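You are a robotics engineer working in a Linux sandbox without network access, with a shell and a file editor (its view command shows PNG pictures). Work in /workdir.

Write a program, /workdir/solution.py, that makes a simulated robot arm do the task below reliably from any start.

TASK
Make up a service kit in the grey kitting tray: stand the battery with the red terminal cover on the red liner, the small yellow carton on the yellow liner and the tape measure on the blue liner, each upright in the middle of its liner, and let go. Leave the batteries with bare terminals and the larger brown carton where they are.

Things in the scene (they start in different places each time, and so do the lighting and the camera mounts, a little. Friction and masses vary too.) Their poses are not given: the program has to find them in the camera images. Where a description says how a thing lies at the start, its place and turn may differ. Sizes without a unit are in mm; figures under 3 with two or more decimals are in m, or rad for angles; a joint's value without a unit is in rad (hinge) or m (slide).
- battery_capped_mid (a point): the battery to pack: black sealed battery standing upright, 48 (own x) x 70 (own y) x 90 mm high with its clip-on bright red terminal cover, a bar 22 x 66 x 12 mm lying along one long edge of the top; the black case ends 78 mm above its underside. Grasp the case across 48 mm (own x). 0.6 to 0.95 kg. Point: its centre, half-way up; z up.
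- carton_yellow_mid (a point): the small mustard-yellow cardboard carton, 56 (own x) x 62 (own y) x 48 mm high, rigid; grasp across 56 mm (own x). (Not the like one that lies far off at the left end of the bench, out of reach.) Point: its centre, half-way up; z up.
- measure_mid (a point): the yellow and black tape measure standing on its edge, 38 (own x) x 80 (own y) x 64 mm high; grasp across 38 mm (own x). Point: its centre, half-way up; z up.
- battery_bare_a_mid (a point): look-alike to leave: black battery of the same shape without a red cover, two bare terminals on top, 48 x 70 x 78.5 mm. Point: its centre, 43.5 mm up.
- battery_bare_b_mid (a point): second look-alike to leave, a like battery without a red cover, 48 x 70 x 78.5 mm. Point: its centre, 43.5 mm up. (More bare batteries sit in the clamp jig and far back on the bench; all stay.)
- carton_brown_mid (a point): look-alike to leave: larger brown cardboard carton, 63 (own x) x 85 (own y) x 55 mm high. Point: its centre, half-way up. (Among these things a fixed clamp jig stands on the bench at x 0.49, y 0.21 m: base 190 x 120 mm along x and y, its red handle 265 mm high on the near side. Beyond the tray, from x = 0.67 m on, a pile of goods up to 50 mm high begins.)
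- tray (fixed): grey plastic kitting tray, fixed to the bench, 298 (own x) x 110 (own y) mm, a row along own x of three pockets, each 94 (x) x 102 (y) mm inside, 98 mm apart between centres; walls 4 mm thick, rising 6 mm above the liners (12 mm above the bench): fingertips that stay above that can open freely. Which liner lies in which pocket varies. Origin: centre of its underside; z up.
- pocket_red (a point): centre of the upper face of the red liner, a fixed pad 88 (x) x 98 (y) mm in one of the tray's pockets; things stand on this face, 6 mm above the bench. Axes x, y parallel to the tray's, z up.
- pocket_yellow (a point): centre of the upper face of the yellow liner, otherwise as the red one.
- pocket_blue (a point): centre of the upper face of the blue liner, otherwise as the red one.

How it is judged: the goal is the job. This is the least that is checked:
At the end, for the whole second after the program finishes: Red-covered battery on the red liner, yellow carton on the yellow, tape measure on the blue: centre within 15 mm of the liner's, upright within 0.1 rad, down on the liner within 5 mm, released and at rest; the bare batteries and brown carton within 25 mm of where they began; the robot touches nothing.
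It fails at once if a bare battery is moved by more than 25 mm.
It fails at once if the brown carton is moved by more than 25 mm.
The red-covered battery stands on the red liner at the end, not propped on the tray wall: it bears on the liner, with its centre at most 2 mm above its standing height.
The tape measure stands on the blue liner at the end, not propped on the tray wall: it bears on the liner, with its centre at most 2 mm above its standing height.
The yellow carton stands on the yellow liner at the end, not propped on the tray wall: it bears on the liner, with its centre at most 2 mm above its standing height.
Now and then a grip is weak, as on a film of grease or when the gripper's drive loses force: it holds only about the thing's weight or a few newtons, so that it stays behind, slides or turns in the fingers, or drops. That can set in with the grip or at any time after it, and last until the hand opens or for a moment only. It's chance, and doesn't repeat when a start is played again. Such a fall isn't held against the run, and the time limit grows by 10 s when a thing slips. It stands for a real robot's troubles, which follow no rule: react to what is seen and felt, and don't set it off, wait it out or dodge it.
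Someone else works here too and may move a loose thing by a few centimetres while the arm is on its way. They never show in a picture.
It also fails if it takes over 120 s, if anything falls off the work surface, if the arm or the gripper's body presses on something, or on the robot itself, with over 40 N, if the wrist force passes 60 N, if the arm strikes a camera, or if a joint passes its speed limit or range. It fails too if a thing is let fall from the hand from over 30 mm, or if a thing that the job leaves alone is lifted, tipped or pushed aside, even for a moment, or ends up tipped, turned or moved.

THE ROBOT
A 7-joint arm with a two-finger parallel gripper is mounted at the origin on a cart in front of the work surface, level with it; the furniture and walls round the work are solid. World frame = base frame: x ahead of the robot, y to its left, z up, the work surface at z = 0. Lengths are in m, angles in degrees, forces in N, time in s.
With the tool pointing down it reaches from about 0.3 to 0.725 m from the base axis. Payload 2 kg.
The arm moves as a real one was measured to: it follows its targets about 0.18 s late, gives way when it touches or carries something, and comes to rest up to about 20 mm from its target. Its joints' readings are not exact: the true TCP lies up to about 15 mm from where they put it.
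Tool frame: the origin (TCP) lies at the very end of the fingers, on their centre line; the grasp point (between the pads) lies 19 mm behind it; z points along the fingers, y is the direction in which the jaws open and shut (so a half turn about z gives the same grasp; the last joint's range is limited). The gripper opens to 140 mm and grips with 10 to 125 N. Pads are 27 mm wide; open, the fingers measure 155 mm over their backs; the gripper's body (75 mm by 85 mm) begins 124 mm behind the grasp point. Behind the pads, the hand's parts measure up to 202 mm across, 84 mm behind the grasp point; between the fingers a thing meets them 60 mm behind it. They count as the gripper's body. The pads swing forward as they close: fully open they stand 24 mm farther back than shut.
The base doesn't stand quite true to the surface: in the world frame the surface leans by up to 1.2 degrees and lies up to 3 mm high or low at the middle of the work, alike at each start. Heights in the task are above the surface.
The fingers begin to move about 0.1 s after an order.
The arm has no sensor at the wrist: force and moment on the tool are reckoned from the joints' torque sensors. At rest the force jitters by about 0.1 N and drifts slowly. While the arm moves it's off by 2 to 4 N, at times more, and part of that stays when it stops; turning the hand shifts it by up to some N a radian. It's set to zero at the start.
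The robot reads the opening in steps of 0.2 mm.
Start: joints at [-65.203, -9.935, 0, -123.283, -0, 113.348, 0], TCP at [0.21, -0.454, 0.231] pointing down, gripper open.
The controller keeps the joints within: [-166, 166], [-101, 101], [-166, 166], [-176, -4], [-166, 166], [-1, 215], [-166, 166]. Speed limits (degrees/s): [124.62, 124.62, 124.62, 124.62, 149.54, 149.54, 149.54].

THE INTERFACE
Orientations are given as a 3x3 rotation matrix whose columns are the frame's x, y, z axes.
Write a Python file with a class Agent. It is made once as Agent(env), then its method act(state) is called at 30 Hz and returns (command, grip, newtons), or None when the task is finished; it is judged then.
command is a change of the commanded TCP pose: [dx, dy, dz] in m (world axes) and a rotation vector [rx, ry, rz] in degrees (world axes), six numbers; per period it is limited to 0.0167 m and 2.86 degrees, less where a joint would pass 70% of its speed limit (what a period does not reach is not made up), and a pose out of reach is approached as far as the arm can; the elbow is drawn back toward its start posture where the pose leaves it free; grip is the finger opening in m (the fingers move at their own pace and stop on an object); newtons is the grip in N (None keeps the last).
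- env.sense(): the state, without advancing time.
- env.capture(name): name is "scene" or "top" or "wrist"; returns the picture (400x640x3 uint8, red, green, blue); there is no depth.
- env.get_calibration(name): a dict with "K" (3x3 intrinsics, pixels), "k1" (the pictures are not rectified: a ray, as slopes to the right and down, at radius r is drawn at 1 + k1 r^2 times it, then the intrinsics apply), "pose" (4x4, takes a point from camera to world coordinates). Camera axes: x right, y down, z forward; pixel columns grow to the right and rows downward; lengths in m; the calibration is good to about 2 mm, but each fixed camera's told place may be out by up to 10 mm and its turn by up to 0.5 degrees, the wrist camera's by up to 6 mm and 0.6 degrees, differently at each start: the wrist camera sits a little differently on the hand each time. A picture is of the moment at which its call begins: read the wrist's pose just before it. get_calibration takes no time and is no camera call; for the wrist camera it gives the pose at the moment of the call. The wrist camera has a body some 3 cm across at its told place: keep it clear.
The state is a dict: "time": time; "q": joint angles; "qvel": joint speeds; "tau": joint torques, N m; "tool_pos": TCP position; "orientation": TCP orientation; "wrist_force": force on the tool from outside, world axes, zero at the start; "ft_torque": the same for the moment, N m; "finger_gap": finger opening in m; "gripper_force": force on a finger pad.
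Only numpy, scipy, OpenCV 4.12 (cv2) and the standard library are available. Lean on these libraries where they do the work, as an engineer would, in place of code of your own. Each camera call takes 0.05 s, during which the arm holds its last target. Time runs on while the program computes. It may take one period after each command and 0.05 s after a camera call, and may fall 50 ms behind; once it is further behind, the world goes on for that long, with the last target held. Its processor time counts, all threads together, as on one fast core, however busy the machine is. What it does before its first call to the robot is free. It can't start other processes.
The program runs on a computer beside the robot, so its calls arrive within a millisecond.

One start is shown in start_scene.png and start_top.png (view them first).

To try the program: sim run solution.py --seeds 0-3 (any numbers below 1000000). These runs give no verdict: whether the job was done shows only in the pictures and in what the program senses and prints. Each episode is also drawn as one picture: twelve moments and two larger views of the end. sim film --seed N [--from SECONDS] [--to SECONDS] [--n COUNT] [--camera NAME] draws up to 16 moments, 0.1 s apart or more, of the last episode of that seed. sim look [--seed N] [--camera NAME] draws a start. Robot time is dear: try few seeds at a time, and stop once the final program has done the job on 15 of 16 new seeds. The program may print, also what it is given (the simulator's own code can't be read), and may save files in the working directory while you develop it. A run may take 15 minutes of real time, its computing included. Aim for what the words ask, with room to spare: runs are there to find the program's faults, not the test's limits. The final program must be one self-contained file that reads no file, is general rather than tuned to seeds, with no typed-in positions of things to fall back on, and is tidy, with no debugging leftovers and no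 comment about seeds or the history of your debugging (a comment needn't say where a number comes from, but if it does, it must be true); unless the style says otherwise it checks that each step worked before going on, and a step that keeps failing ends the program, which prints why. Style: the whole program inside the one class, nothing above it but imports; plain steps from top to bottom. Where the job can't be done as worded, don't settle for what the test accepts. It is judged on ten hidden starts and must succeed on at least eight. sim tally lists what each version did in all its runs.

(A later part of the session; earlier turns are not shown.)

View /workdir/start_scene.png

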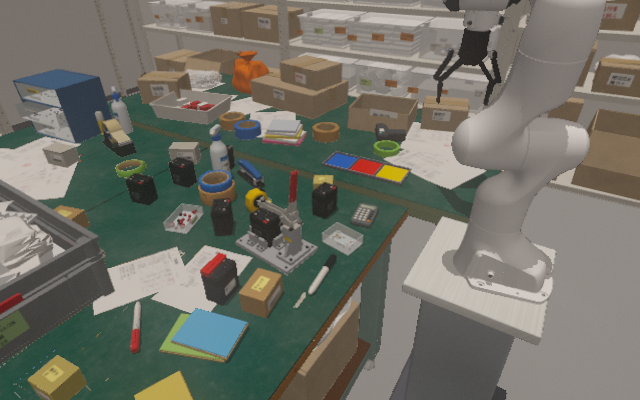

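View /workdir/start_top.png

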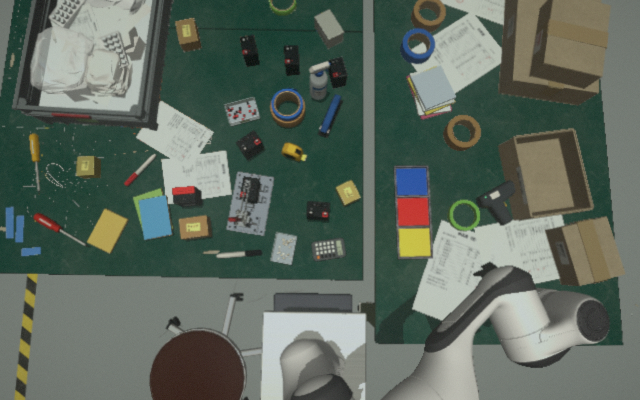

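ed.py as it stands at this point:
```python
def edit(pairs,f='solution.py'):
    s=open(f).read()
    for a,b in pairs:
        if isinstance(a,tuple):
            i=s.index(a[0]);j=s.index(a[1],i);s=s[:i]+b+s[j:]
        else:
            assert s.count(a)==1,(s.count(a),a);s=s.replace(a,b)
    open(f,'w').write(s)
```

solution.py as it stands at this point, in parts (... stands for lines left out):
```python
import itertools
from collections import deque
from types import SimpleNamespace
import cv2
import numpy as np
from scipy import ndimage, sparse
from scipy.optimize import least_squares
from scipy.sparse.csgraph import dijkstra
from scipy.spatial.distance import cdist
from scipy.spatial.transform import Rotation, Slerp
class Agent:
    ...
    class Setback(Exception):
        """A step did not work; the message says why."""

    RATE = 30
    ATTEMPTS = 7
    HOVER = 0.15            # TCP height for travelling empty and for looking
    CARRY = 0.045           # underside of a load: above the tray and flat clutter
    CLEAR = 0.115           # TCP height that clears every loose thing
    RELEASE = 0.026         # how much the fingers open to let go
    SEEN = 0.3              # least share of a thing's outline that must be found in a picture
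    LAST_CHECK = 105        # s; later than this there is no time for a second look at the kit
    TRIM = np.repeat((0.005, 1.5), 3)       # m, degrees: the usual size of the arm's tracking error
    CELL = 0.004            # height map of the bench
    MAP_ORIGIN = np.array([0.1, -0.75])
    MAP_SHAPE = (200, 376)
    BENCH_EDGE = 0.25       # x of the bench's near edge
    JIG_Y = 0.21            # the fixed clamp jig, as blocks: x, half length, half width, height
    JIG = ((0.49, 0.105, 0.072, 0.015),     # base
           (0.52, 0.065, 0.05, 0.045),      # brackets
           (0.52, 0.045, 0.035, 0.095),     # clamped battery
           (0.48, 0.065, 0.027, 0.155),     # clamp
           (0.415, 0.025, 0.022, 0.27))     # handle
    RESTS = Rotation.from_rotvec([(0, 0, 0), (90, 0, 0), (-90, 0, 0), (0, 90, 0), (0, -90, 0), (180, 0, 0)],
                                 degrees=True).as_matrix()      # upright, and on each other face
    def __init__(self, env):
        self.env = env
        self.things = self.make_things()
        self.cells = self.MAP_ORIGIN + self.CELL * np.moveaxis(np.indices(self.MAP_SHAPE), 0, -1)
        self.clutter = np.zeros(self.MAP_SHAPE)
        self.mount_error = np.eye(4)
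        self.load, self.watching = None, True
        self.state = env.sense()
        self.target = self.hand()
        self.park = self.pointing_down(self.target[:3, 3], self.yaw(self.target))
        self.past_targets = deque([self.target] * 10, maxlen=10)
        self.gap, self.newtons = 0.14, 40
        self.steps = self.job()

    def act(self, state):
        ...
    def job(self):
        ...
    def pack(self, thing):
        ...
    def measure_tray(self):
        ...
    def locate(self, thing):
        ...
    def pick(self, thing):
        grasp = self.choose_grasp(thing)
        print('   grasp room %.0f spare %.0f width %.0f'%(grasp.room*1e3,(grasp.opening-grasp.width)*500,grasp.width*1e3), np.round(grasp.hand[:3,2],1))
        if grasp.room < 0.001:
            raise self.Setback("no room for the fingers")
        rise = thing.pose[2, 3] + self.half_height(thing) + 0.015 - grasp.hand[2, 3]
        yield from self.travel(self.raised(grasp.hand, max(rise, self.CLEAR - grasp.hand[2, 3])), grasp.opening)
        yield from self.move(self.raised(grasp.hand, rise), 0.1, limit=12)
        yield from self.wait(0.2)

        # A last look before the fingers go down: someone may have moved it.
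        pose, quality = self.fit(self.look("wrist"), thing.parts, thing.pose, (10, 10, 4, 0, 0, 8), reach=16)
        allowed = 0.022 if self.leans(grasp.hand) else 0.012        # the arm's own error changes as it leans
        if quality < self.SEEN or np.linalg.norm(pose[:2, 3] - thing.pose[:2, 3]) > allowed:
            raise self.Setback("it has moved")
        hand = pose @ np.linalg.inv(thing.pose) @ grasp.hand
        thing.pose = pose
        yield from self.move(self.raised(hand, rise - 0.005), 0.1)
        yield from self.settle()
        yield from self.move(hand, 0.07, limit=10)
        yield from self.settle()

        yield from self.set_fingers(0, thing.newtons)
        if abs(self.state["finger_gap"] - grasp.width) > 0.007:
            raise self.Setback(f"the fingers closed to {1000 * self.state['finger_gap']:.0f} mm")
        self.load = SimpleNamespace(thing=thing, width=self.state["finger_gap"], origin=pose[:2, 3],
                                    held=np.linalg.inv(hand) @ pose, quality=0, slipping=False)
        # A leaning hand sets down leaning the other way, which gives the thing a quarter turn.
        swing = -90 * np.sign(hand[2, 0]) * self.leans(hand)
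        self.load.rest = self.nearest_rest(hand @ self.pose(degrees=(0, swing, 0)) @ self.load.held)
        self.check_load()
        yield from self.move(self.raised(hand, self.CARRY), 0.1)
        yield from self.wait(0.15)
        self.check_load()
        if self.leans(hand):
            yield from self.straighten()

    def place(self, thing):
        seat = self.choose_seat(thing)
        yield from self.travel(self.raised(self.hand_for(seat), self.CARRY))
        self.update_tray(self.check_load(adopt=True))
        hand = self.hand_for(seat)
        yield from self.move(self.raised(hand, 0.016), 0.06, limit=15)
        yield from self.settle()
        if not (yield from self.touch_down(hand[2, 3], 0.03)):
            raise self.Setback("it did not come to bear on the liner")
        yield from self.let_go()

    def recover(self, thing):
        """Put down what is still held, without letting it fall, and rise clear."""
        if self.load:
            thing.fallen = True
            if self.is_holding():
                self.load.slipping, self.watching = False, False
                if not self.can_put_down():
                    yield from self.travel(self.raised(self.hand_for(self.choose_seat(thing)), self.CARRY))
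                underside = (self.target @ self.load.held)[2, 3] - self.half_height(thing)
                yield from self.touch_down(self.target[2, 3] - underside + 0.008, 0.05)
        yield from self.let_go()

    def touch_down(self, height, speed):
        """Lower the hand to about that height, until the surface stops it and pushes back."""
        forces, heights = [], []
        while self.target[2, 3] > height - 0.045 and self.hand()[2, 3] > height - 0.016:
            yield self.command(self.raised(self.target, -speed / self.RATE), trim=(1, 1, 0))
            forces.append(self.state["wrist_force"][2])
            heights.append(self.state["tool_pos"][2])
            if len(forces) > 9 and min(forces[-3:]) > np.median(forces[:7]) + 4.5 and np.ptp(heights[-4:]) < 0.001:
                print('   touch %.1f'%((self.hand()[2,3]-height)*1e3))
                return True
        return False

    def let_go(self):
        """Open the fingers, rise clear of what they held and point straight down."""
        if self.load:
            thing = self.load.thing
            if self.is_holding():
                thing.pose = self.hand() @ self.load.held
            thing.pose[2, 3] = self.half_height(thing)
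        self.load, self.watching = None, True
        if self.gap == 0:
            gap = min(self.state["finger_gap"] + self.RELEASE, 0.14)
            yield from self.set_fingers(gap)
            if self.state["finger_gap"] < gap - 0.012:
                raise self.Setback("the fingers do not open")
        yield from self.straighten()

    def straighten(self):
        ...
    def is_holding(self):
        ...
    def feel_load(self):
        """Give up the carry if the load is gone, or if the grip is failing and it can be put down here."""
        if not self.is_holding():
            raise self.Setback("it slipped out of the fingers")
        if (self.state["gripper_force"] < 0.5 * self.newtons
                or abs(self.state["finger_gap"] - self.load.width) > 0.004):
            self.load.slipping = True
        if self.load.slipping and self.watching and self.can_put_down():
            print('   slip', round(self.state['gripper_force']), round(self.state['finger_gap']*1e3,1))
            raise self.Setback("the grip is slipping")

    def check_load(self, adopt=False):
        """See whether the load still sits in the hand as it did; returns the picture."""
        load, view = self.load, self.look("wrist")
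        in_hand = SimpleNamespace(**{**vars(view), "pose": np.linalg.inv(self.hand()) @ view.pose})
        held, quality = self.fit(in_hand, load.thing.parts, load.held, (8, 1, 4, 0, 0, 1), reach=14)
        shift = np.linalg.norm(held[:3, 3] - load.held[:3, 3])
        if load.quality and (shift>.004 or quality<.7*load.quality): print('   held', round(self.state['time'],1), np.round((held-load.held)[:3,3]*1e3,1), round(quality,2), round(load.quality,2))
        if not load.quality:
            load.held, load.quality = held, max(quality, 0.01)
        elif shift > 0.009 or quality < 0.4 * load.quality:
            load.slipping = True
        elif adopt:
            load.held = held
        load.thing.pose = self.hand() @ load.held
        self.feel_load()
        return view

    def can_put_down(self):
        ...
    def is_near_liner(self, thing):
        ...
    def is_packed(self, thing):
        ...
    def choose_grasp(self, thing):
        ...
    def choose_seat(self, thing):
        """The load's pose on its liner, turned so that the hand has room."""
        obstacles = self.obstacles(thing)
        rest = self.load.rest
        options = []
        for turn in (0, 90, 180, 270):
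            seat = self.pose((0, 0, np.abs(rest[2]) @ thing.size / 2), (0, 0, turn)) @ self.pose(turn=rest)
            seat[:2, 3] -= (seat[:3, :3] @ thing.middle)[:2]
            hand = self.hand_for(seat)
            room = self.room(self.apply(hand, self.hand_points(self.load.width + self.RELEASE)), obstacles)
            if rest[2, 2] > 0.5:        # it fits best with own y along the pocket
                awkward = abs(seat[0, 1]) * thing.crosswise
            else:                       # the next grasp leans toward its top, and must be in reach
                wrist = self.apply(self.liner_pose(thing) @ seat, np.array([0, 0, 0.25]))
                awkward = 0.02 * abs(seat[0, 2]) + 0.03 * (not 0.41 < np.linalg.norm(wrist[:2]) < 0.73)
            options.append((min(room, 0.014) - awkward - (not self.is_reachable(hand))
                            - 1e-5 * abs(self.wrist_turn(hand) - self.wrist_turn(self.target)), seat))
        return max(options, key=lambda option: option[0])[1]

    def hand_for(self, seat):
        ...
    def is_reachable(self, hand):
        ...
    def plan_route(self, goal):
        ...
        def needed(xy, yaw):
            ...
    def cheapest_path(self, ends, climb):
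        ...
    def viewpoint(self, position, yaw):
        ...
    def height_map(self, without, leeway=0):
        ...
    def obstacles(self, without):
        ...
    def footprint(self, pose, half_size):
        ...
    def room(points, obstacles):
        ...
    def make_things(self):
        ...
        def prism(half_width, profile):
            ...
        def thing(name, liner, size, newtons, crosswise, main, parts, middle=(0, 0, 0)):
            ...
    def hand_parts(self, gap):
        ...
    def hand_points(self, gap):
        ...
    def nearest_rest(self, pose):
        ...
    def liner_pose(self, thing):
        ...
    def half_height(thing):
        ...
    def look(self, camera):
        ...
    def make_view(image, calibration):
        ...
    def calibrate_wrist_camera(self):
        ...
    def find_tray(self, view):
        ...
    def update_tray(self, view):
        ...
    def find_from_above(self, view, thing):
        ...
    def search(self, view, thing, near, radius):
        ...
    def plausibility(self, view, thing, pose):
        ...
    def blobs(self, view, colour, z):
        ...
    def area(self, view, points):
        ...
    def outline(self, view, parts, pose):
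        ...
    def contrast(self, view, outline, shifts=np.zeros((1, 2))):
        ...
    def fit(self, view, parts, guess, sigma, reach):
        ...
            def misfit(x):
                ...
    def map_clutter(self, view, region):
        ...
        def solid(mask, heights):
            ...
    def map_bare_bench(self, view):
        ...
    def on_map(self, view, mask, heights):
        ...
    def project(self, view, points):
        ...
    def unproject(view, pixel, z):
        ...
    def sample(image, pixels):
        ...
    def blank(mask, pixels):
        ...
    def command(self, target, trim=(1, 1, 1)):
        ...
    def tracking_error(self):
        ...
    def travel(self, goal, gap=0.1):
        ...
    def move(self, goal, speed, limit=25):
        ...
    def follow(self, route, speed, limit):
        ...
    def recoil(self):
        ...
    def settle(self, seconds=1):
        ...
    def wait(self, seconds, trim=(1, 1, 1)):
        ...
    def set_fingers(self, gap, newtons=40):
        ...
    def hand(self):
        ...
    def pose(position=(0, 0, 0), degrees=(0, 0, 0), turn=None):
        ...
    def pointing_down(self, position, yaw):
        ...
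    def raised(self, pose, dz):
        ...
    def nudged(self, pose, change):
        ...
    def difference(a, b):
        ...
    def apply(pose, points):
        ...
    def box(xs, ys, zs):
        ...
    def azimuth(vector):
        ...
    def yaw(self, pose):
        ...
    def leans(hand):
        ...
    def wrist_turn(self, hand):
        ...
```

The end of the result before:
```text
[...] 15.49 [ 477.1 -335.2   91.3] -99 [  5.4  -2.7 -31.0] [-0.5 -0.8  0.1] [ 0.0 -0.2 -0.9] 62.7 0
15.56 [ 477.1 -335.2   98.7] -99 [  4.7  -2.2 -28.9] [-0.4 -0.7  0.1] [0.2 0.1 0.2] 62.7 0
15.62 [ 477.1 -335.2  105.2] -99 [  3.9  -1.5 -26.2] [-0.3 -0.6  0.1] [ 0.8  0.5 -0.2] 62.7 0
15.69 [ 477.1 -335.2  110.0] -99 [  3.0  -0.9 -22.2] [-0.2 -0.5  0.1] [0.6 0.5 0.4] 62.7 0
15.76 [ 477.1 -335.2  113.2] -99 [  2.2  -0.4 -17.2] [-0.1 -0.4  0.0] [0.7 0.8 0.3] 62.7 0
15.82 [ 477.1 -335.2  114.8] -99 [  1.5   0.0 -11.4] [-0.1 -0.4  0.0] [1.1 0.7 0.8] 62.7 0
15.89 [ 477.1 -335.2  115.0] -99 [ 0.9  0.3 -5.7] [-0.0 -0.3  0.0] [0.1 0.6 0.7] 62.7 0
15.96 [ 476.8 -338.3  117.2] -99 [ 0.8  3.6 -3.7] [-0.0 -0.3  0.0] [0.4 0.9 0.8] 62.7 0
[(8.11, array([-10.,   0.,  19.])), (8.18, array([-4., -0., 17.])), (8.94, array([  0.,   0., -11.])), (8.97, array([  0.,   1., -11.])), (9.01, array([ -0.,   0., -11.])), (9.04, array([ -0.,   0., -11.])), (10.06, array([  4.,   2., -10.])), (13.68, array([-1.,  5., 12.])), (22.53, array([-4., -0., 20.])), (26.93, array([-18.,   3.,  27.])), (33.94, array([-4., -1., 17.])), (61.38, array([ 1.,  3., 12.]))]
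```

```bash
cd /workdir; cat > e11.py <<'E'
from ed import edit
edit([
(("    def recover(","    def touch_down("),'''    def recover(self, thing):
        """Put down what is still held, without letting it fall, and rise clear."""
        if self.load:
            thing.fallen, self.load.abandoned = True, True
            try:
                if self.is_holding() and not self.can_put_down():
                    yield from self.travel(self.raised(self.hand_for(self.choose_seat(thing)), self.CARRY))
            except self.Setback:
                if self.is_holding():
                    raise
            underside = (self.target @ self.load.held)[2, 3] - self.half_height(thing)
            yield from self.touch_down(self.target[2, 3] - underside + 0.014, 0.05)
        yield from self.let_go()

'''),
("while self.target[2, 3] > height - 0.045 and","while self.is_holding() and self.target[2, 3] > height - 0.045 and"),
("self.load, self.watching = None, True\n        if self.gap","self.load = None\n        if self.gap"),
("self.load, self.watching = None, True\n","self.load = None\n"),
("and self.watching and","and not self.load.abandoned and"),
("quality=0, slipping=False)","quality=None, slipping=False, abandoned=False)"),
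("""        if not load.quality:
            load.held, load.quality = held, max(quality, 0.01)
        elif shift > 0.009 or quality < 0.4 * load.quality:
            load.slipping = True
        elif adopt:
            load.held = held
""","""        if load.quality is None:        # just gripped: later pictures are compared with this one
            load.quality = quality
        elif shift > 0.009 or quality < 0.4 * load.quality:
            load.slipping = True
        if adopt and quality > self.SEEN and not load.slipping:
            load.held = held
"""),
("        self.check_load()\n        yield from self.move(self.raised(hand, self.CARRY)","        self.check_load(adopt=True)\n        yield from self.move(self.raised(hand, self.CARRY)"),
("RELEASE = 0.026 ","RELEASE = 0.03  "),
])
s=open('solution.py').read()
s=''.join(l for l in s.splitlines(True) if "print('   " not in l)
open('solution.py','w').write(s)
E
python3 e11.py; cat solution.py; awk 'length>120' solution.py | wc -l
```

```text
import itertools
from collections import deque
from types import SimpleNamespace

import cv2
import numpy as np
from scipy import ndimage, sparse
from scipy.optimize import least_squares
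from scipy.sparse.csgraph import dijkstra
from scipy.spatial.distance import cdist
from scipy.spatial.transform import Rotation, Slerp


class Agent:
    """Packs the battery, the yellow carton and the tape measure into the tray.

    Poses are 4x4 matrices; lengths are in m unless said otherwise. Steps that
    move the robot are generators which yield one command per period.
    """

    class Setback(Exception):
        """A step did not work; the message says why."""

    RATE = 30
    ATTEMPTS = 7
    HOVER = 0.15            # TCP height for travelling empty and for looking
    CARRY = 0.045           # underside of a load: above the tray and flat clutter
    CLEAR = 0.115           # TCP height that clears every loose thing
    RELEASE = 0.03          # how much the fingers open to let go
    SEEN = 0.3              # least share of a thing's outline that must be found in a picture
    LAST_CHECK = 105        # s; later than this there is no time for a second look at the kit
    TRIM = np.repeat((0.005, 1.5), 3)       # m, degrees: the usual size of the arm's tracking error
    CELL = 0.004            # height map of the bench
    MAP_ORIGIN = np.array([0.1, -0.75])
    MAP_SHAPE = (200, 376)
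    BENCH_EDGE = 0.25       # x of the bench's near edge
    JIG_Y = 0.21            # the fixed clamp jig, as blocks: x, half length, half width, height
    JIG = ((0.49, 0.105, 0.072, 0.015),     # base
           (0.52, 0.065, 0.05, 0.045),      # brackets
           (0.52, 0.045, 0.035, 0.095),     # clamped battery
           (0.48, 0.065, 0.027, 0.155),     # clamp
           (0.415, 0.025, 0.022, 0.27))     # handle
    RESTS = Rotation.from_rotvec([(0, 0, 0), (90, 0, 0), (-90, 0, 0), (0, 90, 0), (0, -90, 0), (180, 0, 0)],
                                 degrees=True).as_matrix()      # upright, and on each other face

    def __init__(self, env):
        self.env = env
        self.things = self.make_things()
        self.cells = self.MAP_ORIGIN + self.CELL * np.moveaxis(np.indices(self.MAP_SHAPE), 0, -1)
        self.clutter = np.zeros(self.MAP_SHAPE)
        self.mount_error = np.eye(4)
        self.load = None
        self.state = env.sense()
        self.target = self.hand()
        self.park = self.pointing_down(self.target[:3, 3], self.yaw(self.target))
        self.past_targets = deque([self.target] * 10, maxlen=10)
        self.gap, self.newtons = 0.14, 40
        self.steps = self.job()

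    def act(self, state):
        self.state = state
        try:
            return next(self.steps, None)
        except self.Setback as why:
            print(f"Stopped: {why}")
            return None

    # ------------------------------------------------------------------ the job

    def job(self):
        top = self.look("top")
        self.find_tray(top)
        for thing in self.things:
            self.find_from_above(top, thing)
        self.map_clutter(top, np.ones(self.MAP_SHAPE, bool))
        self.map_bare_bench(top)
        self.calibrate_wrist_camera()
        yield from self.measure_tray()

        # Nearest first, which clears the way for the others; a hemmed-in thing waits.
        waiting, packed = list(self.things), []
        while waiting:
            waiting.sort(key=lambda t: (self.choose_grasp(t).room < 0.008,
                                        np.linalg.norm(t.pose[:2, 3] - self.tray[:2, 3])))
            packed.append(waiting.pop(0))
            yield from self.pack(packed[-1])

        # Make sure that the earlier ones still stand as they should.
        for thing in packed[-2::-1]:
            if self.state["time"] < self.LAST_CHECK:
                yield from self.pack(thing)
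        print("Kit complete.")

    def pack(self, thing):
        for attempt in itertools.count():
            try:
                yield from self.locate(thing)
                if self.is_packed(thing):
                    return
                if attempt >= self.ATTEMPTS:
                    raise self.Setback("it does not stand upright in the middle of its liner")
                yield from self.pick(thing)
                yield from self.place(thing)
            except self.Setback as why:
                print(f"{self.state['time']:.1f} s, {thing.name}: {why}")
                yield from self.recover(thing)
                if attempt >= self.ATTEMPTS:
                    raise self.Setback(f"could not pack the {thing.name}: {why}")

    def measure_tray(self):
        yaw = self.yaw(self.tray) + 90
        yaw += 180 * round((self.yaw(self.target) - yaw) / 180)
        yield from self.travel(self.viewpoint(self.tray[:3, 3], yaw))
        self.tray, quality = self.fit(self.look("wrist"), self.liners, self.tray, (20, 20, 15, 1, 1, 5), reach=40)
        if quality < 0.4:
            raise self.Setback("the wrist camera does not see the tray where the top camera did")

    def locate(self, thing):
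        """Look at the thing from close above; update its pose and the map round it."""
        if thing.lost:
            yield from self.travel(self.park)
            self.find_from_above(self.look("top"), thing)
        for _ in range(2):
            expected, yaw = thing.pose[:3, 3], self.yaw(self.target)
            if np.linalg.norm(expected[:2] - self.target[:2, 3]) > 0.12 and not thing.fallen:
                yaw = self.yaw(self.choose_grasp(thing).hand)
            yield from self.travel(self.viewpoint(expected, yaw))
            view = self.look("wrist")
            pose, quality = self.search(view, thing, expected, 0.2)
            if quality < self.SEEN:
                thing.lost, thing.fallen = thing.fallen, True
                raise self.Setback("not seen where it was expected")
            thing.pose, thing.lost = pose, False
            if np.linalg.norm(pose[:2, 3] - expected[:2]) < 0.05:
                break
        if self.is_near_liner(thing):
            self.update_tray(view)
        nearby = np.linalg.norm(self.cells - pose[:2, 3], axis=-1) < 0.14
        self.map_clutter(view, nearby & (ndimage.maximum_filter(self.height_map(thing), 21) > 0))

    def pick(self, thing):
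        grasp = self.choose_grasp(thing)
        if grasp.room < 0.001:
            raise self.Setback("no room for the fingers")
        rise = thing.pose[2, 3] + self.half_height(thing) + 0.015 - grasp.hand[2, 3]
        yield from self.travel(self.raised(grasp.hand, max(rise, self.CLEAR - grasp.hand[2, 3])), grasp.opening)
        yield from self.move(self.raised(grasp.hand, rise), 0.1, limit=12)
        yield from self.wait(0.2)

        # A last look before the fingers go down: someone may have moved it.
        pose, quality = self.fit(self.look("wrist"), thing.parts, thing.pose, (10, 10, 4, 0, 0, 8), reach=16)
        allowed = 0.022 if self.leans(grasp.hand) else 0.012        # the arm's own error changes as it leans
        if quality < self.SEEN or np.linalg.norm(pose[:2, 3] - thing.pose[:2, 3]) > allowed:
            raise self.Setback("it has moved")
        hand = pose @ np.linalg.inv(thing.pose) @ grasp.hand
        thing.pose = pose
        yield from self.move(self.raised(hand, rise - 0.005), 0.1)
        yield from self.settle()
        yield from self.move(hand, 0.07, limit=10)
        yield from self.settle()

        yield from self.set_fingers(0, thing.newtons)
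        if abs(self.state["finger_gap"] - grasp.width) > 0.007:
            raise self.Setback(f"the fingers closed to {1000 * self.state['finger_gap']:.0f} mm")
        self.load = SimpleNamespace(thing=thing, width=self.state["finger_gap"], origin=pose[:2, 3],
                                    held=np.linalg.inv(hand) @ pose, quality=None, slipping=False, abandoned=False)
        # A leaning hand sets down leaning the other way, which gives the thing a quarter turn.
        swing = -90 * np.sign(hand[2, 0]) * self.leans(hand)
        self.load.rest = self.nearest_rest(hand @ self.pose(degrees=(0, swing, 0)) @ self.load.held)
        self.check_load(adopt=True)
        yield from self.move(self.raised(hand, self.CARRY), 0.1)
        yield from self.wait(0.15)
        self.check_load()
        if self.leans(hand):
            yield from self.straighten()

    def place(self, thing):
        seat = self.choose_seat(thing)
        yield from self.travel(self.raised(self.hand_for(seat), self.CARRY))
        self.update_tray(self.check_load(adopt=True))
        hand = self.hand_for(seat)
        yield from self.move(self.raised(hand, 0.016), 0.06, limit=15)
        yield from self.settle()
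        if not (yield from self.touch_down(hand[2, 3], 0.03)):
            raise self.Setback("it did not come to bear on the liner")
        yield from self.let_go()

    def recover(self, thing):
        """Put down what is still held, without letting it fall, and rise clear."""
        if self.load:
            thing.fallen, self.load.abandoned = True, True
            try:
                if self.is_holding() and not self.can_put_down():
                    yield from self.travel(self.raised(self.hand_for(self.choose_seat(thing)), self.CARRY))
            except self.Setback:
                if self.is_holding():
                    raise
            underside = (self.target @ self.load.held)[2, 3] - self.half_height(thing)
            yield from self.touch_down(self.target[2, 3] - underside + 0.014, 0.05)
        yield from self.let_go()

    def touch_down(self, height, speed):
        """Lower the hand to about that height, until the surface stops it and pushes back."""
        forces, heights = [], []
        while self.is_holding() and self.target[2, 3] > height - 0.045 and self.hand()[2, 3] > height - 0.016:
            yield self.command(self.raised(self.target, -speed / self.RATE), trim=(1, 1, 0))
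            forces.append(self.state["wrist_force"][2])
            heights.append(self.state["tool_pos"][2])
            if len(forces) > 9 and min(forces[-3:]) > np.median(forces[:7]) + 4.5 and np.ptp(heights[-4:]) < 0.001:
                return True
        return False

    def let_go(self):
        """Open the fingers, rise clear of what they held and point straight down."""
        if self.load:
            thing = self.load.thing
            if self.is_holding():
                thing.pose = self.hand() @ self.load.held
            thing.pose[2, 3] = self.half_height(thing)
        self.load = None
        if self.gap == 0:
            gap = min(self.state["finger_gap"] + self.RELEASE, 0.14)
            yield from self.set_fingers(gap)
            if self.state["finger_gap"] < gap - 0.012:
                raise self.Setback("the fingers do not open")
        yield from self.straighten()

    def straighten(self):
        yield from self.move(self.raised(self.target, max(self.CLEAR - self.target[2, 3], 0)), 0.11)
        if self.leans(self.target):
            yield from self.move(self.pointing_down(self.target[:3, 3], self.yaw(self.target)), 0.1)

    # ------------------------------------------------------------------ checks

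    def is_holding(self):
        return self.state["finger_gap"] > 0.025

    def feel_load(self):
        """Give up the carry if the load is gone, or if the grip is failing and it can be put down here."""
        if not self.is_holding():
            raise self.Setback("it slipped out of the fingers")
        if (self.state["gripper_force"] < 0.5 * self.newtons
                or abs(self.state["finger_gap"] - self.load.width) > 0.004):
            self.load.slipping = True
        if self.load.slipping and not self.load.abandoned and self.can_put_down():
            raise self.Setback("the grip is slipping")

    def check_load(self, adopt=False):
        """See whether the load still sits in the hand as it did; returns the picture."""
        load, view = self.load, self.look("wrist")
        in_hand = SimpleNamespace(**{**vars(view), "pose": np.linalg.inv(self.hand()) @ view.pose})
        held, quality = self.fit(in_hand, load.thing.parts, load.held, (8, 1, 4, 0, 0, 1), reach=14)
        shift = np.linalg.norm(held[:3, 3] - load.held[:3, 3])
        if load.quality is None:        # just gripped: later pictures are compared with this one
            load.quality = quality
        elif shift > 0.009 or quality < 0.4 * load.quality:
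            load.slipping = True
        if adopt and quality > self.SEEN and not load.slipping:
            load.held = held
        load.thing.pose = self.hand() @ load.held
        self.feel_load()
        return view

    def can_put_down(self):
        """Is the load over its old place, its liner, or bare bench with room for the hand?"""
        thing, pose = self.load.thing, self.target @ self.load.held
        if min(np.linalg.norm(pose[:2, 3] - spot) for spot in (self.load.origin, self.liner_pose(thing)[:2, 3])) < 0.015:
            return True
        lowered = self.raised(self.target, self.half_height(thing) - pose[2, 3])
        return (self.bare[self.footprint(pose, thing.size / 2 + 0.012)].mean() > 0.95 and
                self.room(self.apply(lowered, self.hand_points(self.load.width + 0.03)), self.obstacles(thing)) > 0.015)

    def is_near_liner(self, thing):
        return np.linalg.norm(thing.pose[:2, 3] - self.liner_pose(thing)[:2, 3]) < 0.05

    def is_packed(self, thing):
        """Upright, in the middle of its liner and nowhere over a wall."""
        on_liner = np.linalg.inv(self.liner_pose(thing)) @ thing.pose
        corners = self.apply(on_liner, np.vstack([part[0] for part in thing.parts]))
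        middle = self.apply(on_liner, thing.middle)
        return (on_liner[2, 2] > 0.9 and np.linalg.norm(middle[:2]) < 0.009
                and np.all(np.abs(corners[:, :2]) < (0.046, 0.050)))

    # ---------------------------------------------------------------- planning

    def choose_grasp(self, thing):
        """The grasp with most room round the hand, preferring a deep, central one across own x.

        On a thing that is not upright the hand leans toward its top, if there is room for that.
        """
        obstacles = self.obstacles(thing)
        centre, own_z = thing.pose[:3, 3], thing.pose[:3, 2]
        half = self.half_height(thing)
        options = []
        for axis, sign in itertools.product(range(3), (1, -1)):
            jaws = sign * thing.pose[:3, axis]
            if abs(jaws[2]) > 0.5:
                continue
            above = self.pointing_down(centre, self.azimuth(jaws) + 90)
            hands = [(self.raised(above, max(0.02 - half, half - 0.062) + up) @ self.pose((along, 0, 0)),
                      -0.15 * (up + abs(along))) for up in (0, 0.01) for along in (0, -0.009, 0.009)]
            if own_z[2] < 0.5 and axis < 2:
                for lean in (-45, 45):
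                    hand = self.raised(above, max(0.025 - half, 0)) @ self.pose(degrees=(0, lean, 0))
< truncated lines 305-612 >
..., 0, 0, 10), reach=12)
            found.append((pose, 1.05 * quality))        # in doubt, it is still as it was
        found = [(pose, quality * self.plausibility(view, thing, pose)) for pose, quality in found]
        return max(found, key=lambda f: f[1], default=(None, 0))

    def plausibility(self, view, thing, pose):
        """A weight for a pose: its main colour must show, its place be free, a carton's label be on its top."""
        corners, colour = thing.parts[thing.main]
        inside = self.project(view, self.apply(pose, 0.75 * corners + 0.25 * corners.mean(0)))
        if self.sample(view.colour[colour], inside[None]).mean() < 0.3 and pose[2, 2] > -0.5:
            return 0
        if any(np.linalg.norm(other.pose[:2, 3] - pose[:2, 3]) < 0.035
               for other in self.things if other is not thing and other.pose is not None):
            return 0
        weight = 1 + 0.05 * pose[2, 2]
        if thing.fallen and thing.name == "carton":
            top = self.apply(pose, np.array([0, 0, thing.size[2] / 2]))
            sight = view.pose[:3, 3] - top
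            if pose[:3, 2] @ sight > 0.15 * np.linalg.norm(sight):
                label = self.project(view, self.apply(pose, self.box(range(-11, 12), range(-11, 12), (24,))))[None]
                ink = cv2.morphologyEx(view.colour["shade"], cv2.MORPH_TOPHAT, np.ones((7, 7)))
                red, _, blue = self.sample(view.rgb, label).mean((0, 1))
                weight *= 1.15 if self.sample(ink, label).mean() > 0.012 and blue < 0.88 * red else 0.8
        return weight

    def blobs(self, view, colour, z):
        """Place and pixel area of each patch of the colour, taken to lie at height z."""
        mask = cv2.morphologyEx(view.colour[colour].astype(np.uint8), cv2.MORPH_OPEN, np.ones((3, 3)))
        for contour in cv2.findContours(mask, cv2.RETR_EXTERNAL, cv2.CHAIN_APPROX_SIMPLE)[0]:
            moments = cv2.moments(cv2.convexHull(contour))
            if moments["m00"] > 40:
                spot = self.unproject(view, (moments["m10"] / moments["m00"], moments["m01"] / moments["m00"]), z)
                yield spot, moments["m00"] + cv2.arcLength(contour, True) / 2

    def area(self, view, points):
        return cv2.contourArea(cv2.convexHull(self.project(view, points).astype(np.float32)))

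    def outline(self, view, parts, pose):
        """For each part: points on its visible outline, their pixels, outward normals, its colour."""
        found, clear = [], view.clear.copy()
        eye = self.apply(np.linalg.inv(pose), view.pose[:3, 3])
        for corners, colour in sorted(parts, key=lambda part: np.linalg.norm(part[0].mean(0) - eye)):
            uv = self.project(view, self.apply(pose, corners))
            a = cv2.convexHull(uv.astype(np.float32), returnPoints=False)[:, 0]
            b = np.roll(a, -1)
            sides = uv[b] - uv[a]
            lengths = np.linalg.norm(sides, axis=1)
            starts = np.r_[0, np.cumsum(lengths)]
            along = np.arange(0.5, starts[-1], max(1.5, starts[-1] / 100))
            k = np.searchsorted(starts, along) - 1
            share = ((along - starts[k]) / lengths[k])[:, None]
            points = corners[a[k]] * (1 - share) + corners[b[k]] * share
            normals = sides[k, ::-1] * (1, -1) / lengths[k, None]
            pixels = self.project(view, self.apply(pose, points))
            keep = self.sample(clear, pixels[None])[0] > 0.99
            if keep.any():
                found.append((points[keep], pixels[keep], normals[keep], view.colour[colour]))
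            self.blank(clear, uv)
        return found

    def contrast(self, view, outline, shifts=np.zeros((1, 2))):
        """How much more of its colour lies inside the outline than outside, for each image shift."""
        total, count = np.zeros(len(shifts)), 1
        for _, pixels, normals, colour in outline:
            at = pixels + shifts[:, None]
            for width in (1.5, 4):
                step = self.sample(colour, at - width * normals) - self.sample(colour, at + width * normals)
                total += np.clip(step, -0.6, 0.6).sum(1)
            count += len(pixels)
        return total / count

    def fit(self, view, parts, guess, sigma, reach):
        """Pull the model's outline on to the edges in the picture.

        sigma: how far the guess may be out (mm, degrees); reach: how far to search (pixels).
        Returns the pose and the share of the outline that lies on an edge of the right colour.
        """
        scale = np.multiply(sigma, (0.001, 0.001, 0.001, 1, 1, 1))
        shifts = np.indices((2 * reach + 1,) * 2).reshape(2, -1).T - reach
        shifts = shifts[np.all(shifts % (1 + reach // 12) == 0, axis=1)]
        merit = self.contrast(view, self.outline(view, parts, guess), shifts) - 1e-3 * np.hypot(*shifts.T)
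        shift, pose, x = shifts[merit.argmax()], guess, np.zeros(6)

        for width in (7, 4, 2.5, 2.5):
            offsets = np.arange(-width, width + 0.1, 0.5)
            rows = [np.zeros((0, 9))]
            for points, pixels, normals, colour in self.outline(view, parts, pose):
                n = normals[:, None]
                line = (pixels + shift)[:, None] + offsets[:, None] * n
                step = self.sample(colour, line - 1.5 * n) - self.sample(colour, line + 1.5 * n)
                edge = np.linalg.norm(self.sample(view.rgb, line - 0.7 * n)
                                      - self.sample(view.rgb, line + 0.7 * n), axis=-1)
                merit = np.minimum(step, 0.8) * np.sqrt(edge) * np.exp(-0.5 * (offsets / width) ** 2)
                best = np.arange(len(points)), merit.argmax(1)
                rows.append(np.c_[points, normals, line[best], step[best], self.sample(colour, line).min(1) == 1])
            rows = np.vstack(rows)
            edges = rows[rows[:, 7] > 0.3]
            if len(edges) < 12:
                return guess, 0

            def misfit(x):
                pixels = self.project(view, self.apply(self.nudged(guess, x * scale), edges[:, :3]))
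                return ((pixels - edges[:, 5:7]) * edges[:, 3:5]).sum(1)

            x = least_squares(lambda x: np.r_[np.arcsinh(misfit(x) * 4 / width) * width / 4, 2 * x],
                              x, method="lm", ftol=1e-3, xtol=1e-3).x
            pose, shift = self.nudged(guess, x * scale), 0
        # Where the background has the part's own colour, a missing edge counts only half.
        return pose, np.exp(-0.5 * (misfit(x) / 1.2) ** 2).sum() / (len(rows) - 0.5 * rows[:, 8].sum())

    def map_clutter(self, view, region):
        """Enter the tall things that must be left alone into the height map, where the view shows them."""
        def solid(mask, heights):
            pixels = 2 * int(0.008 * view.K[0, 0] / view.pose[2, 3]) + 1
            columns = self.on_map(view, cv2.morphologyEx(mask, cv2.MORPH_CLOSE, np.ones((pixels, pixels))), heights)
            return cv2.morphologyEx(columns.astype(np.uint8), cv2.MORPH_OPEN, np.ones((5, 5)))

        batteries = np.maximum(view.colour["black"], view.colour["red"])
        anything = np.max([batteries, view.colour["brown"], view.colour["yellow"]], axis=0)
        heights = np.maximum(0.085 * solid(batteries, (0.04, 0.075)), 0.06 * solid(anything, (0.03, 0.052)))
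        for thing in self.things:
            heights[self.footprint(thing.pose, thing.size / 2 + 0.012)] = 0
        heights[self.footprint(self.tray, np.array([0.18, 0.086, 0]))] = 0
        heights = ndimage.grey_opening(heights, 3)
        region = region & self.on_map(view, view.clear, (0.03, 0.075))
        self.clutter[region] = heights[region]

    def map_bare_bench(self, view):
        self.bare = self.on_map(view, view.colour["bare"], (0,))
        for thing in self.things:
            self.bare |= self.footprint(thing.pose, thing.size / 2 + 0.012)

    def on_map(self, view, mask, heights):
        """The map cells over which the picture's mask is set at all of these heights."""
        spots = [np.dstack([self.cells, np.full(self.MAP_SHAPE, z)]) for z in heights]
        return np.all([self.sample(mask, self.project(view, spot)) > 0.5 for spot in spots], axis=0)

    def project(self, view, points):
        p = (points - view.pose[:3, 3]) @ view.pose[:3, :3]
        slope = p[..., :2] / np.maximum(p[..., 2:], 0.01)
        r2 = np.minimum((slope ** 2).sum(-1, keepdims=True), 2)
        return slope * (1 + view.k1 * r2) * np.diag(view.K)[:2] + view.K[:2, 2]

    @staticmethod
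    def unproject(view, pixel, z):
        slope = cv2.undistortPoints(np.array([[pixel]], float), view.K, np.array([view.k1, 0, 0, 0]))
        ray = view.pose[:3, :3] @ np.append(slope, 1)
        return view.pose[:3, 3] + ray * (z - view.pose[2, 3]) / ray[2]

    @staticmethod
    def sample(image, pixels):
        return cv2.remap(image, pixels.astype(np.float32), None, cv2.INTER_LINEAR)

    @staticmethod
    def blank(mask, pixels):
        cv2.fillConvexPoly(mask, cv2.convexHull(np.rint(pixels).astype(np.int32)), 0)

    # ------------------------------------------------------------------ moving

    def command(self, target, trim=(1, 1, 1)):
        """One period's command. On the trimmed axes it also works off the arm's sag and friction."""
        error = self.tracking_error()
        small = np.clip(error, -self.TRIM, self.TRIM) * np.r_[trim, [max(trim)] * 3]
        large = (error - np.clip(error, -3 * self.TRIM, 3 * self.TRIM)) * min(trim)
        step = self.difference(target, self.target) + 0.09 * (small + large)
        self.target = target
        self.past_targets.append(target)
        return step, self.gap, self.newtons

    def tracking_error(self):
        """From the hand to where it should be by now, given that it follows late."""
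        return np.mean([self.difference(self.past_targets[i], self.hand()) for i in (0, 3, 6)], axis=0)

    def travel(self, goal, gap=0.1):
        if not self.load:
            self.gap = gap
        yield from self.follow(self.plan_route(goal), 0.25 if self.load else 0.35, 25)
        yield from self.wait(0.25)

    def move(self, goal, speed, limit=25):
        yield from self.follow([goal], speed, limit)

    def follow(self, route, speed, limit):
        """Move smoothly through the poses; stop if the force changes by over the limit (N)."""
        route = np.array([self.target] + route)
        turns = Rotation.from_matrix(route[:, :3, :3])
        times = np.hypot(np.linalg.norm(np.diff(route[:, :3, 3], axis=0), axis=1) / speed,
                         np.linalg.norm((turns[1:] * turns[:-1].inv()).as_rotvec(degrees=True) / (32, 32, 75), axis=1))
        times = np.r_[0, np.cumsum(times + 1e-6)]
        clock = np.clip(np.arange(-4, times[-1] * self.RATE + 5) / self.RATE, 0, times[-1])
        positions = np.array([np.interp(clock, times, axis) for axis in route[:, :3, 3].T]).T
        positions = ndimage.uniform_filter1d(positions, 9, axis=0, mode="nearest")
        clock = np.clip(ndimage.uniform_filter1d(clock, 9, mode="nearest"), 0, times[-1])
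        force, lowest, boost = self.state["wrist_force"], positions[:, 2].min(), 0
        for i, (position, turn) in enumerate(zip(positions, Slerp(times, turns)(clock).as_matrix())):
            if self.load and self.load.slipping:        # it may hang lower now: cross tall things higher
                boost = min(boost + 0.004, 0.04, position[2] - lowest)
            yield self.command(self.pose(position + (0, 0, boost), turn=turn))
            if np.any(np.abs(self.tracking_error()) > 7 * self.TRIM):
                yield from self.settle(2.5)
            if np.linalg.norm(self.state["wrist_force"] - force) > limit:
                yield from self.recoil()
                raise self.Setback("the hand met something")
            if self.load:
                self.feel_load()
                if i % 10 == 9:
                    self.check_load()

    def recoil(self):
        """Take the target back to where the hand is."""
        back = self.difference(self.hand(), self.target)
        periods = int(np.linalg.norm(back[:3]) / 0.012) + 1
        for _ in range(periods):
            yield self.command(self.nudged(self.target, back / periods), trim=(0, 0, 0))
        yield from self.wait(0.2, trim=(0, 0, 0))

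    def settle(self, seconds=1):
        """Wait for the arm to come to its target."""
        calm = 0
        for _ in range(int(seconds * self.RATE)):
            yield self.command(self.target)
            error = np.linalg.norm(self.difference(self.target, self.hand())[:3] * (1, 1, 0.5))
            calm = calm + 1 if error < 0.0025 else 0
            if calm == 3:
                return
        if error > 0.01:
            raise self.Setback("the arm does not reach its target")

    def wait(self, seconds, trim=(1, 1, 1)):
        for _ in range(round(seconds * self.RATE)):
            yield self.command(self.target, trim)

    def set_fingers(self, gap, newtons=40):
        """Order an opening and wait until the fingers have stopped."""
        self.gap, self.newtons = gap, newtons
        gaps = []
        while len(gaps) < 10 or np.ptp(gaps[-5:]) > 0.0005 and len(gaps) < 2 * self.RATE:
            yield self.command(self.target, trim=(0, 0, 0))
            gaps.append(self.state["finger_gap"])

    # ---------------------------------------------------------------- geometry

    def hand(self):
        return self.pose(self.state["tool_pos"], turn=self.state["orientation"])

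    @staticmethod
    def pose(position=(0, 0, 0), degrees=(0, 0, 0), turn=None):
        T = np.eye(4)
        T[:3, :3] = cv2.Rodrigues(np.radians(np.array(degrees, float)))[0] if turn is None else turn
        T[:3, 3] = position
        return T

    def pointing_down(self, position, yaw):
        return self.pose(position, (0, 0, yaw)) @ self.pose(degrees=(180, 0, 0))

    def raised(self, pose, dz):
        return self.pose((0, 0, dz)) @ pose

    def nudged(self, pose, change):
        return self.pose(pose[:3, 3] + change[:3], change[3:]) @ self.pose(turn=pose[:3, :3])

    @staticmethod
    def difference(a, b):
        """The shift and turn (degrees) that take pose b to pose a."""
        return np.r_[a[:3, 3] - b[:3, 3], Rotation.from_matrix(a[:3, :3] @ b[:3, :3].T).as_rotvec(degrees=True)]

    @staticmethod
    def apply(pose, points):
        return points @ pose[:3, :3].T + pose[:3, 3]

    @staticmethod
    def box(xs, ys, zs):
        """All points with these coordinates, given in mm."""
        return np.array(list(itertools.product(xs, ys, zs)), float) / 1000

    @staticmethod
    def azimuth(vector):
        return np.degrees(np.arctan2(vector[1], vector[0]))

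    def yaw(self, pose):
        return self.azimuth(pose[:3, 0])

    @staticmethod
    def leans(hand):
        return hand[2, 2] > -0.95

    def wrist_turn(self, hand):
        """About what the last joint reads with the hand there."""
        return (self.azimuth(hand[:3, 3]) - self.yaw(hand) + 180) % 360 - 180
1
```

```bash
cd /workdir; cat > e12.py <<'E'
from ed import edit
edit([
(".mean() < 0.3 and pose[2, 2] > -0.5:",".mean() < 0.3:"),
("""        allowed = 0.022 if self.leans(grasp.hand) else 0.012        # the arm's own error changes as it leans
""","""        allowed = 0.022 if self.leans(grasp.hand) else np.clip(grasp.room, 0.012, 0.022)
"""),
("""        if min(np.linalg.norm(pose[:2, 3] - spot) for spot in (self.load.origin, self.liner_pose(thing)[:2, 3])) < 0.015:
""","""        places = self.load.origin, self.liner_pose(thing)[:2, 3]
        if any(np.linalg.norm(pose[:2, 3] - place) < 0.015 for place in places):
"""),
("self.load.width + 0.03)","self.load.width + self.RELEASE)"),
("""        return (self.bare[self.footprint(pose, thing.size / 2 + 0.012)].mean() > 0.95 and
                self.room(self.apply(lowered, self.hand_points(self.load.width + self.RELEASE)), self.obstacles(thing)) > 0.015)
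""","""        room = self.room(self.apply(lowered, self.hand_points(self.load.width + self.RELEASE)), self.obstacles(thing))
        return room > 0.015 and self.bare[self.footprint(pose, thing.size / 2 + 0.012)].mean() > 0.95
"""),
])
E
python3 e12.py; sed -n 298,480p solution.py; sim run solution.py --seeds 1000-1003
```

```text
            if abs(jaws[2]) > 0.5:
                continue
            above = self.pointing_down(centre, self.azimuth(jaws) + 90)
            hands = [(self.raised(above, max(0.02 - half, half - 0.062) + up) @ self.pose((along, 0, 0)),
                      -0.15 * (up + abs(along))) for up in (0, 0.01) for along in (0, -0.009, 0.009)]
            if own_z[2] < 0.5 and axis < 2:
                for lean in (-45, 45):
                    hand = self.raised(above, max(0.025 - half, 0)) @ self.pose(degrees=(0, lean, 0))
                    if own_z[2] < -0.5 or hand[:3, 2] @ own_z < 0:
                        hands.append((hand, 0.02))
            for (hand, bonus), spare in itertools.product(hands, (0.015, 0.011, 0.008)):
                if not self.is_reachable(hand):
                    continue
                opening = thing.size[axis] + 2 * spare
                room = self.room(self.apply(hand, self.hand_points(opening)), obstacles)
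                merit = (min(room - 0.002, spare) + 0.03 * min(room, 0.04) - max(0.006, thing.crosswise) * (axis > 0)
                         + (bonus if bonus < 0 or room > 0.006 else 0) - (self.leans(hand) and room < 0.006)
                         - 1e-5 * abs(self.wrist_turn(hand) - self.wrist_turn(self.target)))
                options.append(SimpleNamespace(hand=hand, opening=opening, width=thing.size[axis],
                                               room=room, merit=merit))
        if not options:
            raise self.Setback(f"the {thing.name} is out of reach")
        return max(options, key=lambda option: option.merit)

    def choose_seat(self, thing):
        """The load's pose on its liner, turned so that the hand has room."""
        obstacles = self.obstacles(thing)
        rest = self.load.rest
        options = []
        for turn in (0, 90, 180, 270):
            seat = self.pose((0, 0, np.abs(rest[2]) @ thing.size / 2), (0, 0, turn)) @ self.pose(turn=rest)
            seat[:2, 3] -= (seat[:3, :3] @ thing.middle)[:2]
            hand = self.hand_for(seat)
            room = self.room(self.apply(hand, self.hand_points(self.load.width + self.RELEASE)), obstacles)
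            if rest[2, 2] > 0.5:        # it fits best with own y along the pocket
                awkward = abs(seat[0, 1]) * thing.crosswise
            else:                       # the next grasp leans toward its top, and must be in reach
                wrist = self.apply(self.liner_pose(thing) @ seat, np.array([0, 0, 0.25]))
                awkward = 0.02 * abs(seat[0, 2]) + 0.03 * (not 0.41 < np.linalg.norm(wrist[:2]) < 0.73)
            options.append((min(room, 0.014) - awkward - (not self.is_reachable(hand))
                            - 1e-5 * abs(self.wrist_turn(hand) - self.wrist_turn(self.target)), seat))
        return max(options, key=lambda option: option[0])[1]

    def hand_for(self, seat):
        return self.liner_pose(self.load.thing) @ seat @ np.linalg.inv(self.load.held)

    def is_reachable(self, hand):
        if not self.leans(hand):
            return abs(self.wrist_turn(hand)) < 150
        wrist = self.apply(hand, np.array([0, 0, -0.35]))
        return abs(self.wrist_turn(hand)) < 125 and 0.4 < np.linalg.norm(wrist[:2]) < 0.74

    def plan_route(self, goal):
        """Waypoints to the goal that stay low and go round tall things where they can."""
        start, load = self.target, self.load
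        turn = self.pose(degrees=(0, 0, -self.yaw(start)))[:3, :3] @ start[:3, :3]
        body = self.hand_points(max(self.state["finger_gap"], self.gap)) @ turn.T
        lowest = min(start[2, 3], goal[2, 3])
        if load:
            carried = self.apply(load.held, self.box(*np.outer(load.thing.size, (-530, 0, 530)))) @ turn.T
            body, lowest = np.vstack([body, carried]), self.CARRY - carried[:, 2].min()
        heights = cv2.dilate(self.height_map(load.thing if load else None, leeway=0.025),
                             cv2.getStructuringElement(cv2.MORPH_ELLIPSE, (13, 13)))

        def needed(xy, yaw):
            c, s = np.cos(np.radians(yaw)), np.sin(np.radians(yaw))
            spots = xy[..., None, :] + body[:, :2] @ np.array([[c, s], [-s, c]])
            i, j = np.moveaxis(np.rint((spots - self.MAP_ORIGIN) / self.CELL).astype(int), -1, 0)
            under = heights[np.clip(i, 0, self.MAP_SHAPE[0] - 1), np.clip(j, 0, self.MAP_SHAPE[1] - 1)]
            return np.maximum((under - body[:, 2]).max(-1) + 0.02, lowest)

        ends = np.array([(*T[:2, 3], self.azimuth(T[:3, 3]) - self.wrist_turn(T)) for T in (start, goal)])
        if np.linalg.norm(ends[1, :2] - ends[0, :2]) < 0.1:
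            path = np.linspace(*ends, 20)
        else:
            path = self.cheapest_path(ends, lambda xy, yaw: needed(xy, yaw) - lowest)

        # Heights: level over each obstacle, with ramps before and after it.
        run = np.r_[0, np.cumsum(np.linalg.norm(np.diff(path, axis=0) * (1, 1, 0.001), axis=1))]
        z = np.array([needed(point[:2], point[2]) for point in path])
        z = (z - 1.5 * np.maximum(np.abs(run - run[:, None]) - 0.02, 0)).max(1)
        if not load:
            z = np.maximum(z, np.interp(run, (0, run[-1] + 1e-9), (min(start[2, 3], self.HOVER), goal[2, 3])))
        route = [self.pose((x, y, h), (0, 0, yaw)) @ self.pose(turn=turn) for (x, y, yaw), h in zip(path, z)]
        return route + ([goal] if load else [self.raised(goal, z[-1] - goal[2, 3])])

    def cheapest_path(self, ends, climb):
        """Smoothed shortest path over x, y and yaw, on which height costs extra."""
        step = np.array([0.016, 0.016, 15])
        low = np.array([min(0.28, *ends[:, 0]), min(ends[:, 1]) - 0.16, min(ends[:, 2]) - 75])
        high = np.array([0.72, max(ends[:, 1]) + 0.16, max(ends[:, 2]) + 75])
        nodes = np.stack(np.meshgrid(*map(np.arange, low, high, step), indexing="ij"), -1)
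        shape = nodes.shape[:3]
        x, y, yaw = np.moveaxis(nodes, -1, 0)
        cost = 1 + 60 * np.stack([climb(nodes[:, :, 0, :2], angle) for angle in yaw[0, 0]], -1)
        cost += 150 * np.maximum(self.BENCH_EDGE + 0.095 - x, 0)
        cost += 1000 * np.maximum(np.hypot(x, y) - 0.71, 0)
        cost += 100 * (np.abs(np.degrees(np.arctan2(y, x)) - yaw) > 150)
        index = np.arange(cost.size).reshape(shape)
        links = []
        for offset in ((1, 0, 0), (0, 1, 0), (1, 1, 0), (1, -1, 0), (0, 0, 1)):
            a = tuple(slice(max(-d, 0), n - max(d, 0)) for d, n in zip(offset, shape))
            b = tuple(slice(max(d, 0), n - max(-d, 0)) for d, n in zip(offset, shape))
            weight = (cost[a] + cost[b]) * np.linalg.norm(np.multiply(offset, (1, 1, 1.5)))
            links.append((weight.ravel(), index[a].ravel(), index[b].ravel()))
        weight, a, b = map(np.concatenate, zip(*links))
        graph = sparse.csr_matrix((weight, (a, b)), shape=(cost.size, cost.size))
        node, last = (np.ravel_multi_index(np.rint((end - low) / step).astype(int), shape, mode="clip")
                      for end in ends)
        towards_goal = dijkstra(graph, directed=False, indices=last, return_predecessors=True)[1]
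        path = [ends[0]]
        while node != last and towards_goal[node] != last:
            node = towards_goal[node]
            path.append(nodes.reshape(-1, 3)[node])
        path = np.pad(path + [ends[1]], ((4, 4), (0, 0)), mode="edge")
        return ndimage.gaussian_filter1d(path, 1.5, axis=0, mode="nearest")

    def viewpoint(self, position, yaw):
        """Hand pose from which the fingers hide nothing near the position."""
        above = self.pointing_down((*position[:2], self.HOVER), yaw)
        if abs(self.wrist_turn(above)) > 145:
            above = above @ self.pose(degrees=(0, 0, 180))
        hand = above @ self.pose((0.05, 0, 0))
        radius = np.linalg.norm(hand[:2, 3])
        hand[:2, 3] *= np.clip(radius, 0.31, 0.725) / radius
        return hand

    def height_map(self, without, leeway=0):
        """How high things stand on the bench. Those yet to be packed get leeway, as they may be moved."""
        heights = self.clutter.copy()
        for x, half_x, half_y, height in self.JIG:
            under = np.all(np.abs(self.cells - (x, self.JIG_Y)) < (half_x, half_y), axis=-1)
            heights[under] = np.maximum(heights[under], height)
        for thing in self.things:
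            if thing is not without:
                under = self.footprint(thing.pose, thing.size / 2 + leeway * (not self.is_near_liner(thing)))
                heights[under] = np.maximum(heights[under], 2 * self.half_height(thing) + 0.006)
        return heights

    def obstacles(self, without):
        heights = self.height_map(without)
        return np.c_[self.cells[heights > 0], heights[heights > 0]]

    def footprint(self, pose, half_size):
        corners = self.apply(pose, self.box(*np.outer(half_size, (-1000, 1000))))[:, :2]
        cells = np.rint((corners - self.MAP_ORIGIN) / self.CELL).astype(np.int32)
        mask = np.zeros(self.MAP_SHAPE, np.uint8)
        return cv2.fillConvexPoly(mask, cv2.convexHull(cells[:, ::-1].copy()), 1) > 0

    @staticmethod
    def room(points, obstacles):
        """Least distance from the points to the obstacle columns (x, y, height)."""
        near = obstacles[np.all((obstacles[:, :2] > points[:, :2].min(0) - 0.04)
                                & (obstacles[:, :2] < points[:, :2].max(0) + 0.04), axis=1)]
        above = np.maximum(points[:, 2:] - near[:, 2], 0)
        return np.sqrt((cdist(points[:, :2], near[:, :2], "sqeuclidean") + above ** 2).min(initial=1))

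    # ------------------------------------------------------------------ shapes

    def make_things(self):
        """Each thing is drawn as convex parts of one colour each. It is found by its main part."""
        def prism(half_width, profile):
            return np.array([(x, y, z) for x in (-half_width, half_width) for y, z in profile]) / 1000

        def thing(name, liner, size, newtons, crosswise, main, parts, middle=(0, 0, 0)):
            return SimpleNamespace(name=name, liner=liner, size=np.array(size) / 1000, newtons=newtons,
                                   crosswise=crosswise, main=main, parts=parts, middle=np.array(middle) / 1000,
                                   pose=None, fallen=False, lost=False)

        case = np.vstack([
            prism(11.5, [(-30, -32), (32, -32), (32, 2), (29, 14), (15, 32), (-15, 32), (-30, 10), (-33, -10)]),
            prism(17.5, [(-26, -32), (30, -32), (26, 12), (13, 24), (-13, 24), (-28, 8)])])
        return [
            thing("battery", "red", (48, 70, 90), 80, 0.004, 0,
                  [(self.box((2, 24), (-33, 33), (33, 45)), "red"),
                   (self.box((-24, 24), (-35, 35), (-45, 33)), "black")]),
            thing("carton", "yellow", (56, 62, 48), 40, 0.001, 0,
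                  [(self.box((-28, 28), (-31, 31), (-24, 24)), "mustard")]),
            thing("tape measure", "blue", (38, 66, 64), 50, 0.012, 1,
                  [(prism(6.5, [(14, 28), (18, 32), (30, 16), (27, 11)]), "black"), (case, "gold"),
                   (self.box((-10, 10), (33, 47), (-30, -28)), "yellow")], middle=(0, 6, 0))]

    def hand_parts(self, gap):
seed 1000: ran (54.82 s, 2.6 s of it while the program computed)
  peaks (forces smoothed over 0.04 s; joint_speed as a share of its limit): {'wrist_N': 10.35, 'joint_speed': 0.52}; upsets: ['battery_capped was moved 30 mm at 4.8 s']
  printed:
    Kit complete.
seed 1001: ran (61.34 s, 2.77 s of it while the program computed)
  peaks (forces smoothed over 0.04 s; joint_speed as a share of its limit): {'wrist_N': 9.09, 'joint_speed': 0.5}; upsets: ['battery_capped was moved 31 mm at 19.6 s']
  printed:
    Kit complete.
seed 1002: ran (55.24 s, 2.67 s of it while the program computed)
  peaks (forces smoothed over 0.04 s; joint_speed as a share of its limit): {'wrist_N': 10.65, 'joint_speed': 0.54}
  printed:
    Kit complete.
seed 1003: ran (75.17 s, 5.07 s of it while the program computed)
  peaks (forces smoothed over 0.04 s; joint_speed as a share of its limit): {'wrist_N': 11.04, 'joint_speed': 0.54}; upsets: ['battery_capped was moved 34 mm at 23.9 s']
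  printed:
    29.3 s, tape measure: the grip is slipping
    Kit complete.
seed 1000 drawn, picture: /workdir/pics/film_41_1000.png
seed 1001 drawn, picture: /workdir/pics/film_41_1001.png
seed 1002 drawn, picture: /workdir/pics/film_41_1002.png
seed 1003 drawn, picture: /workdir/pics/film_41_1003.png
4 run
```

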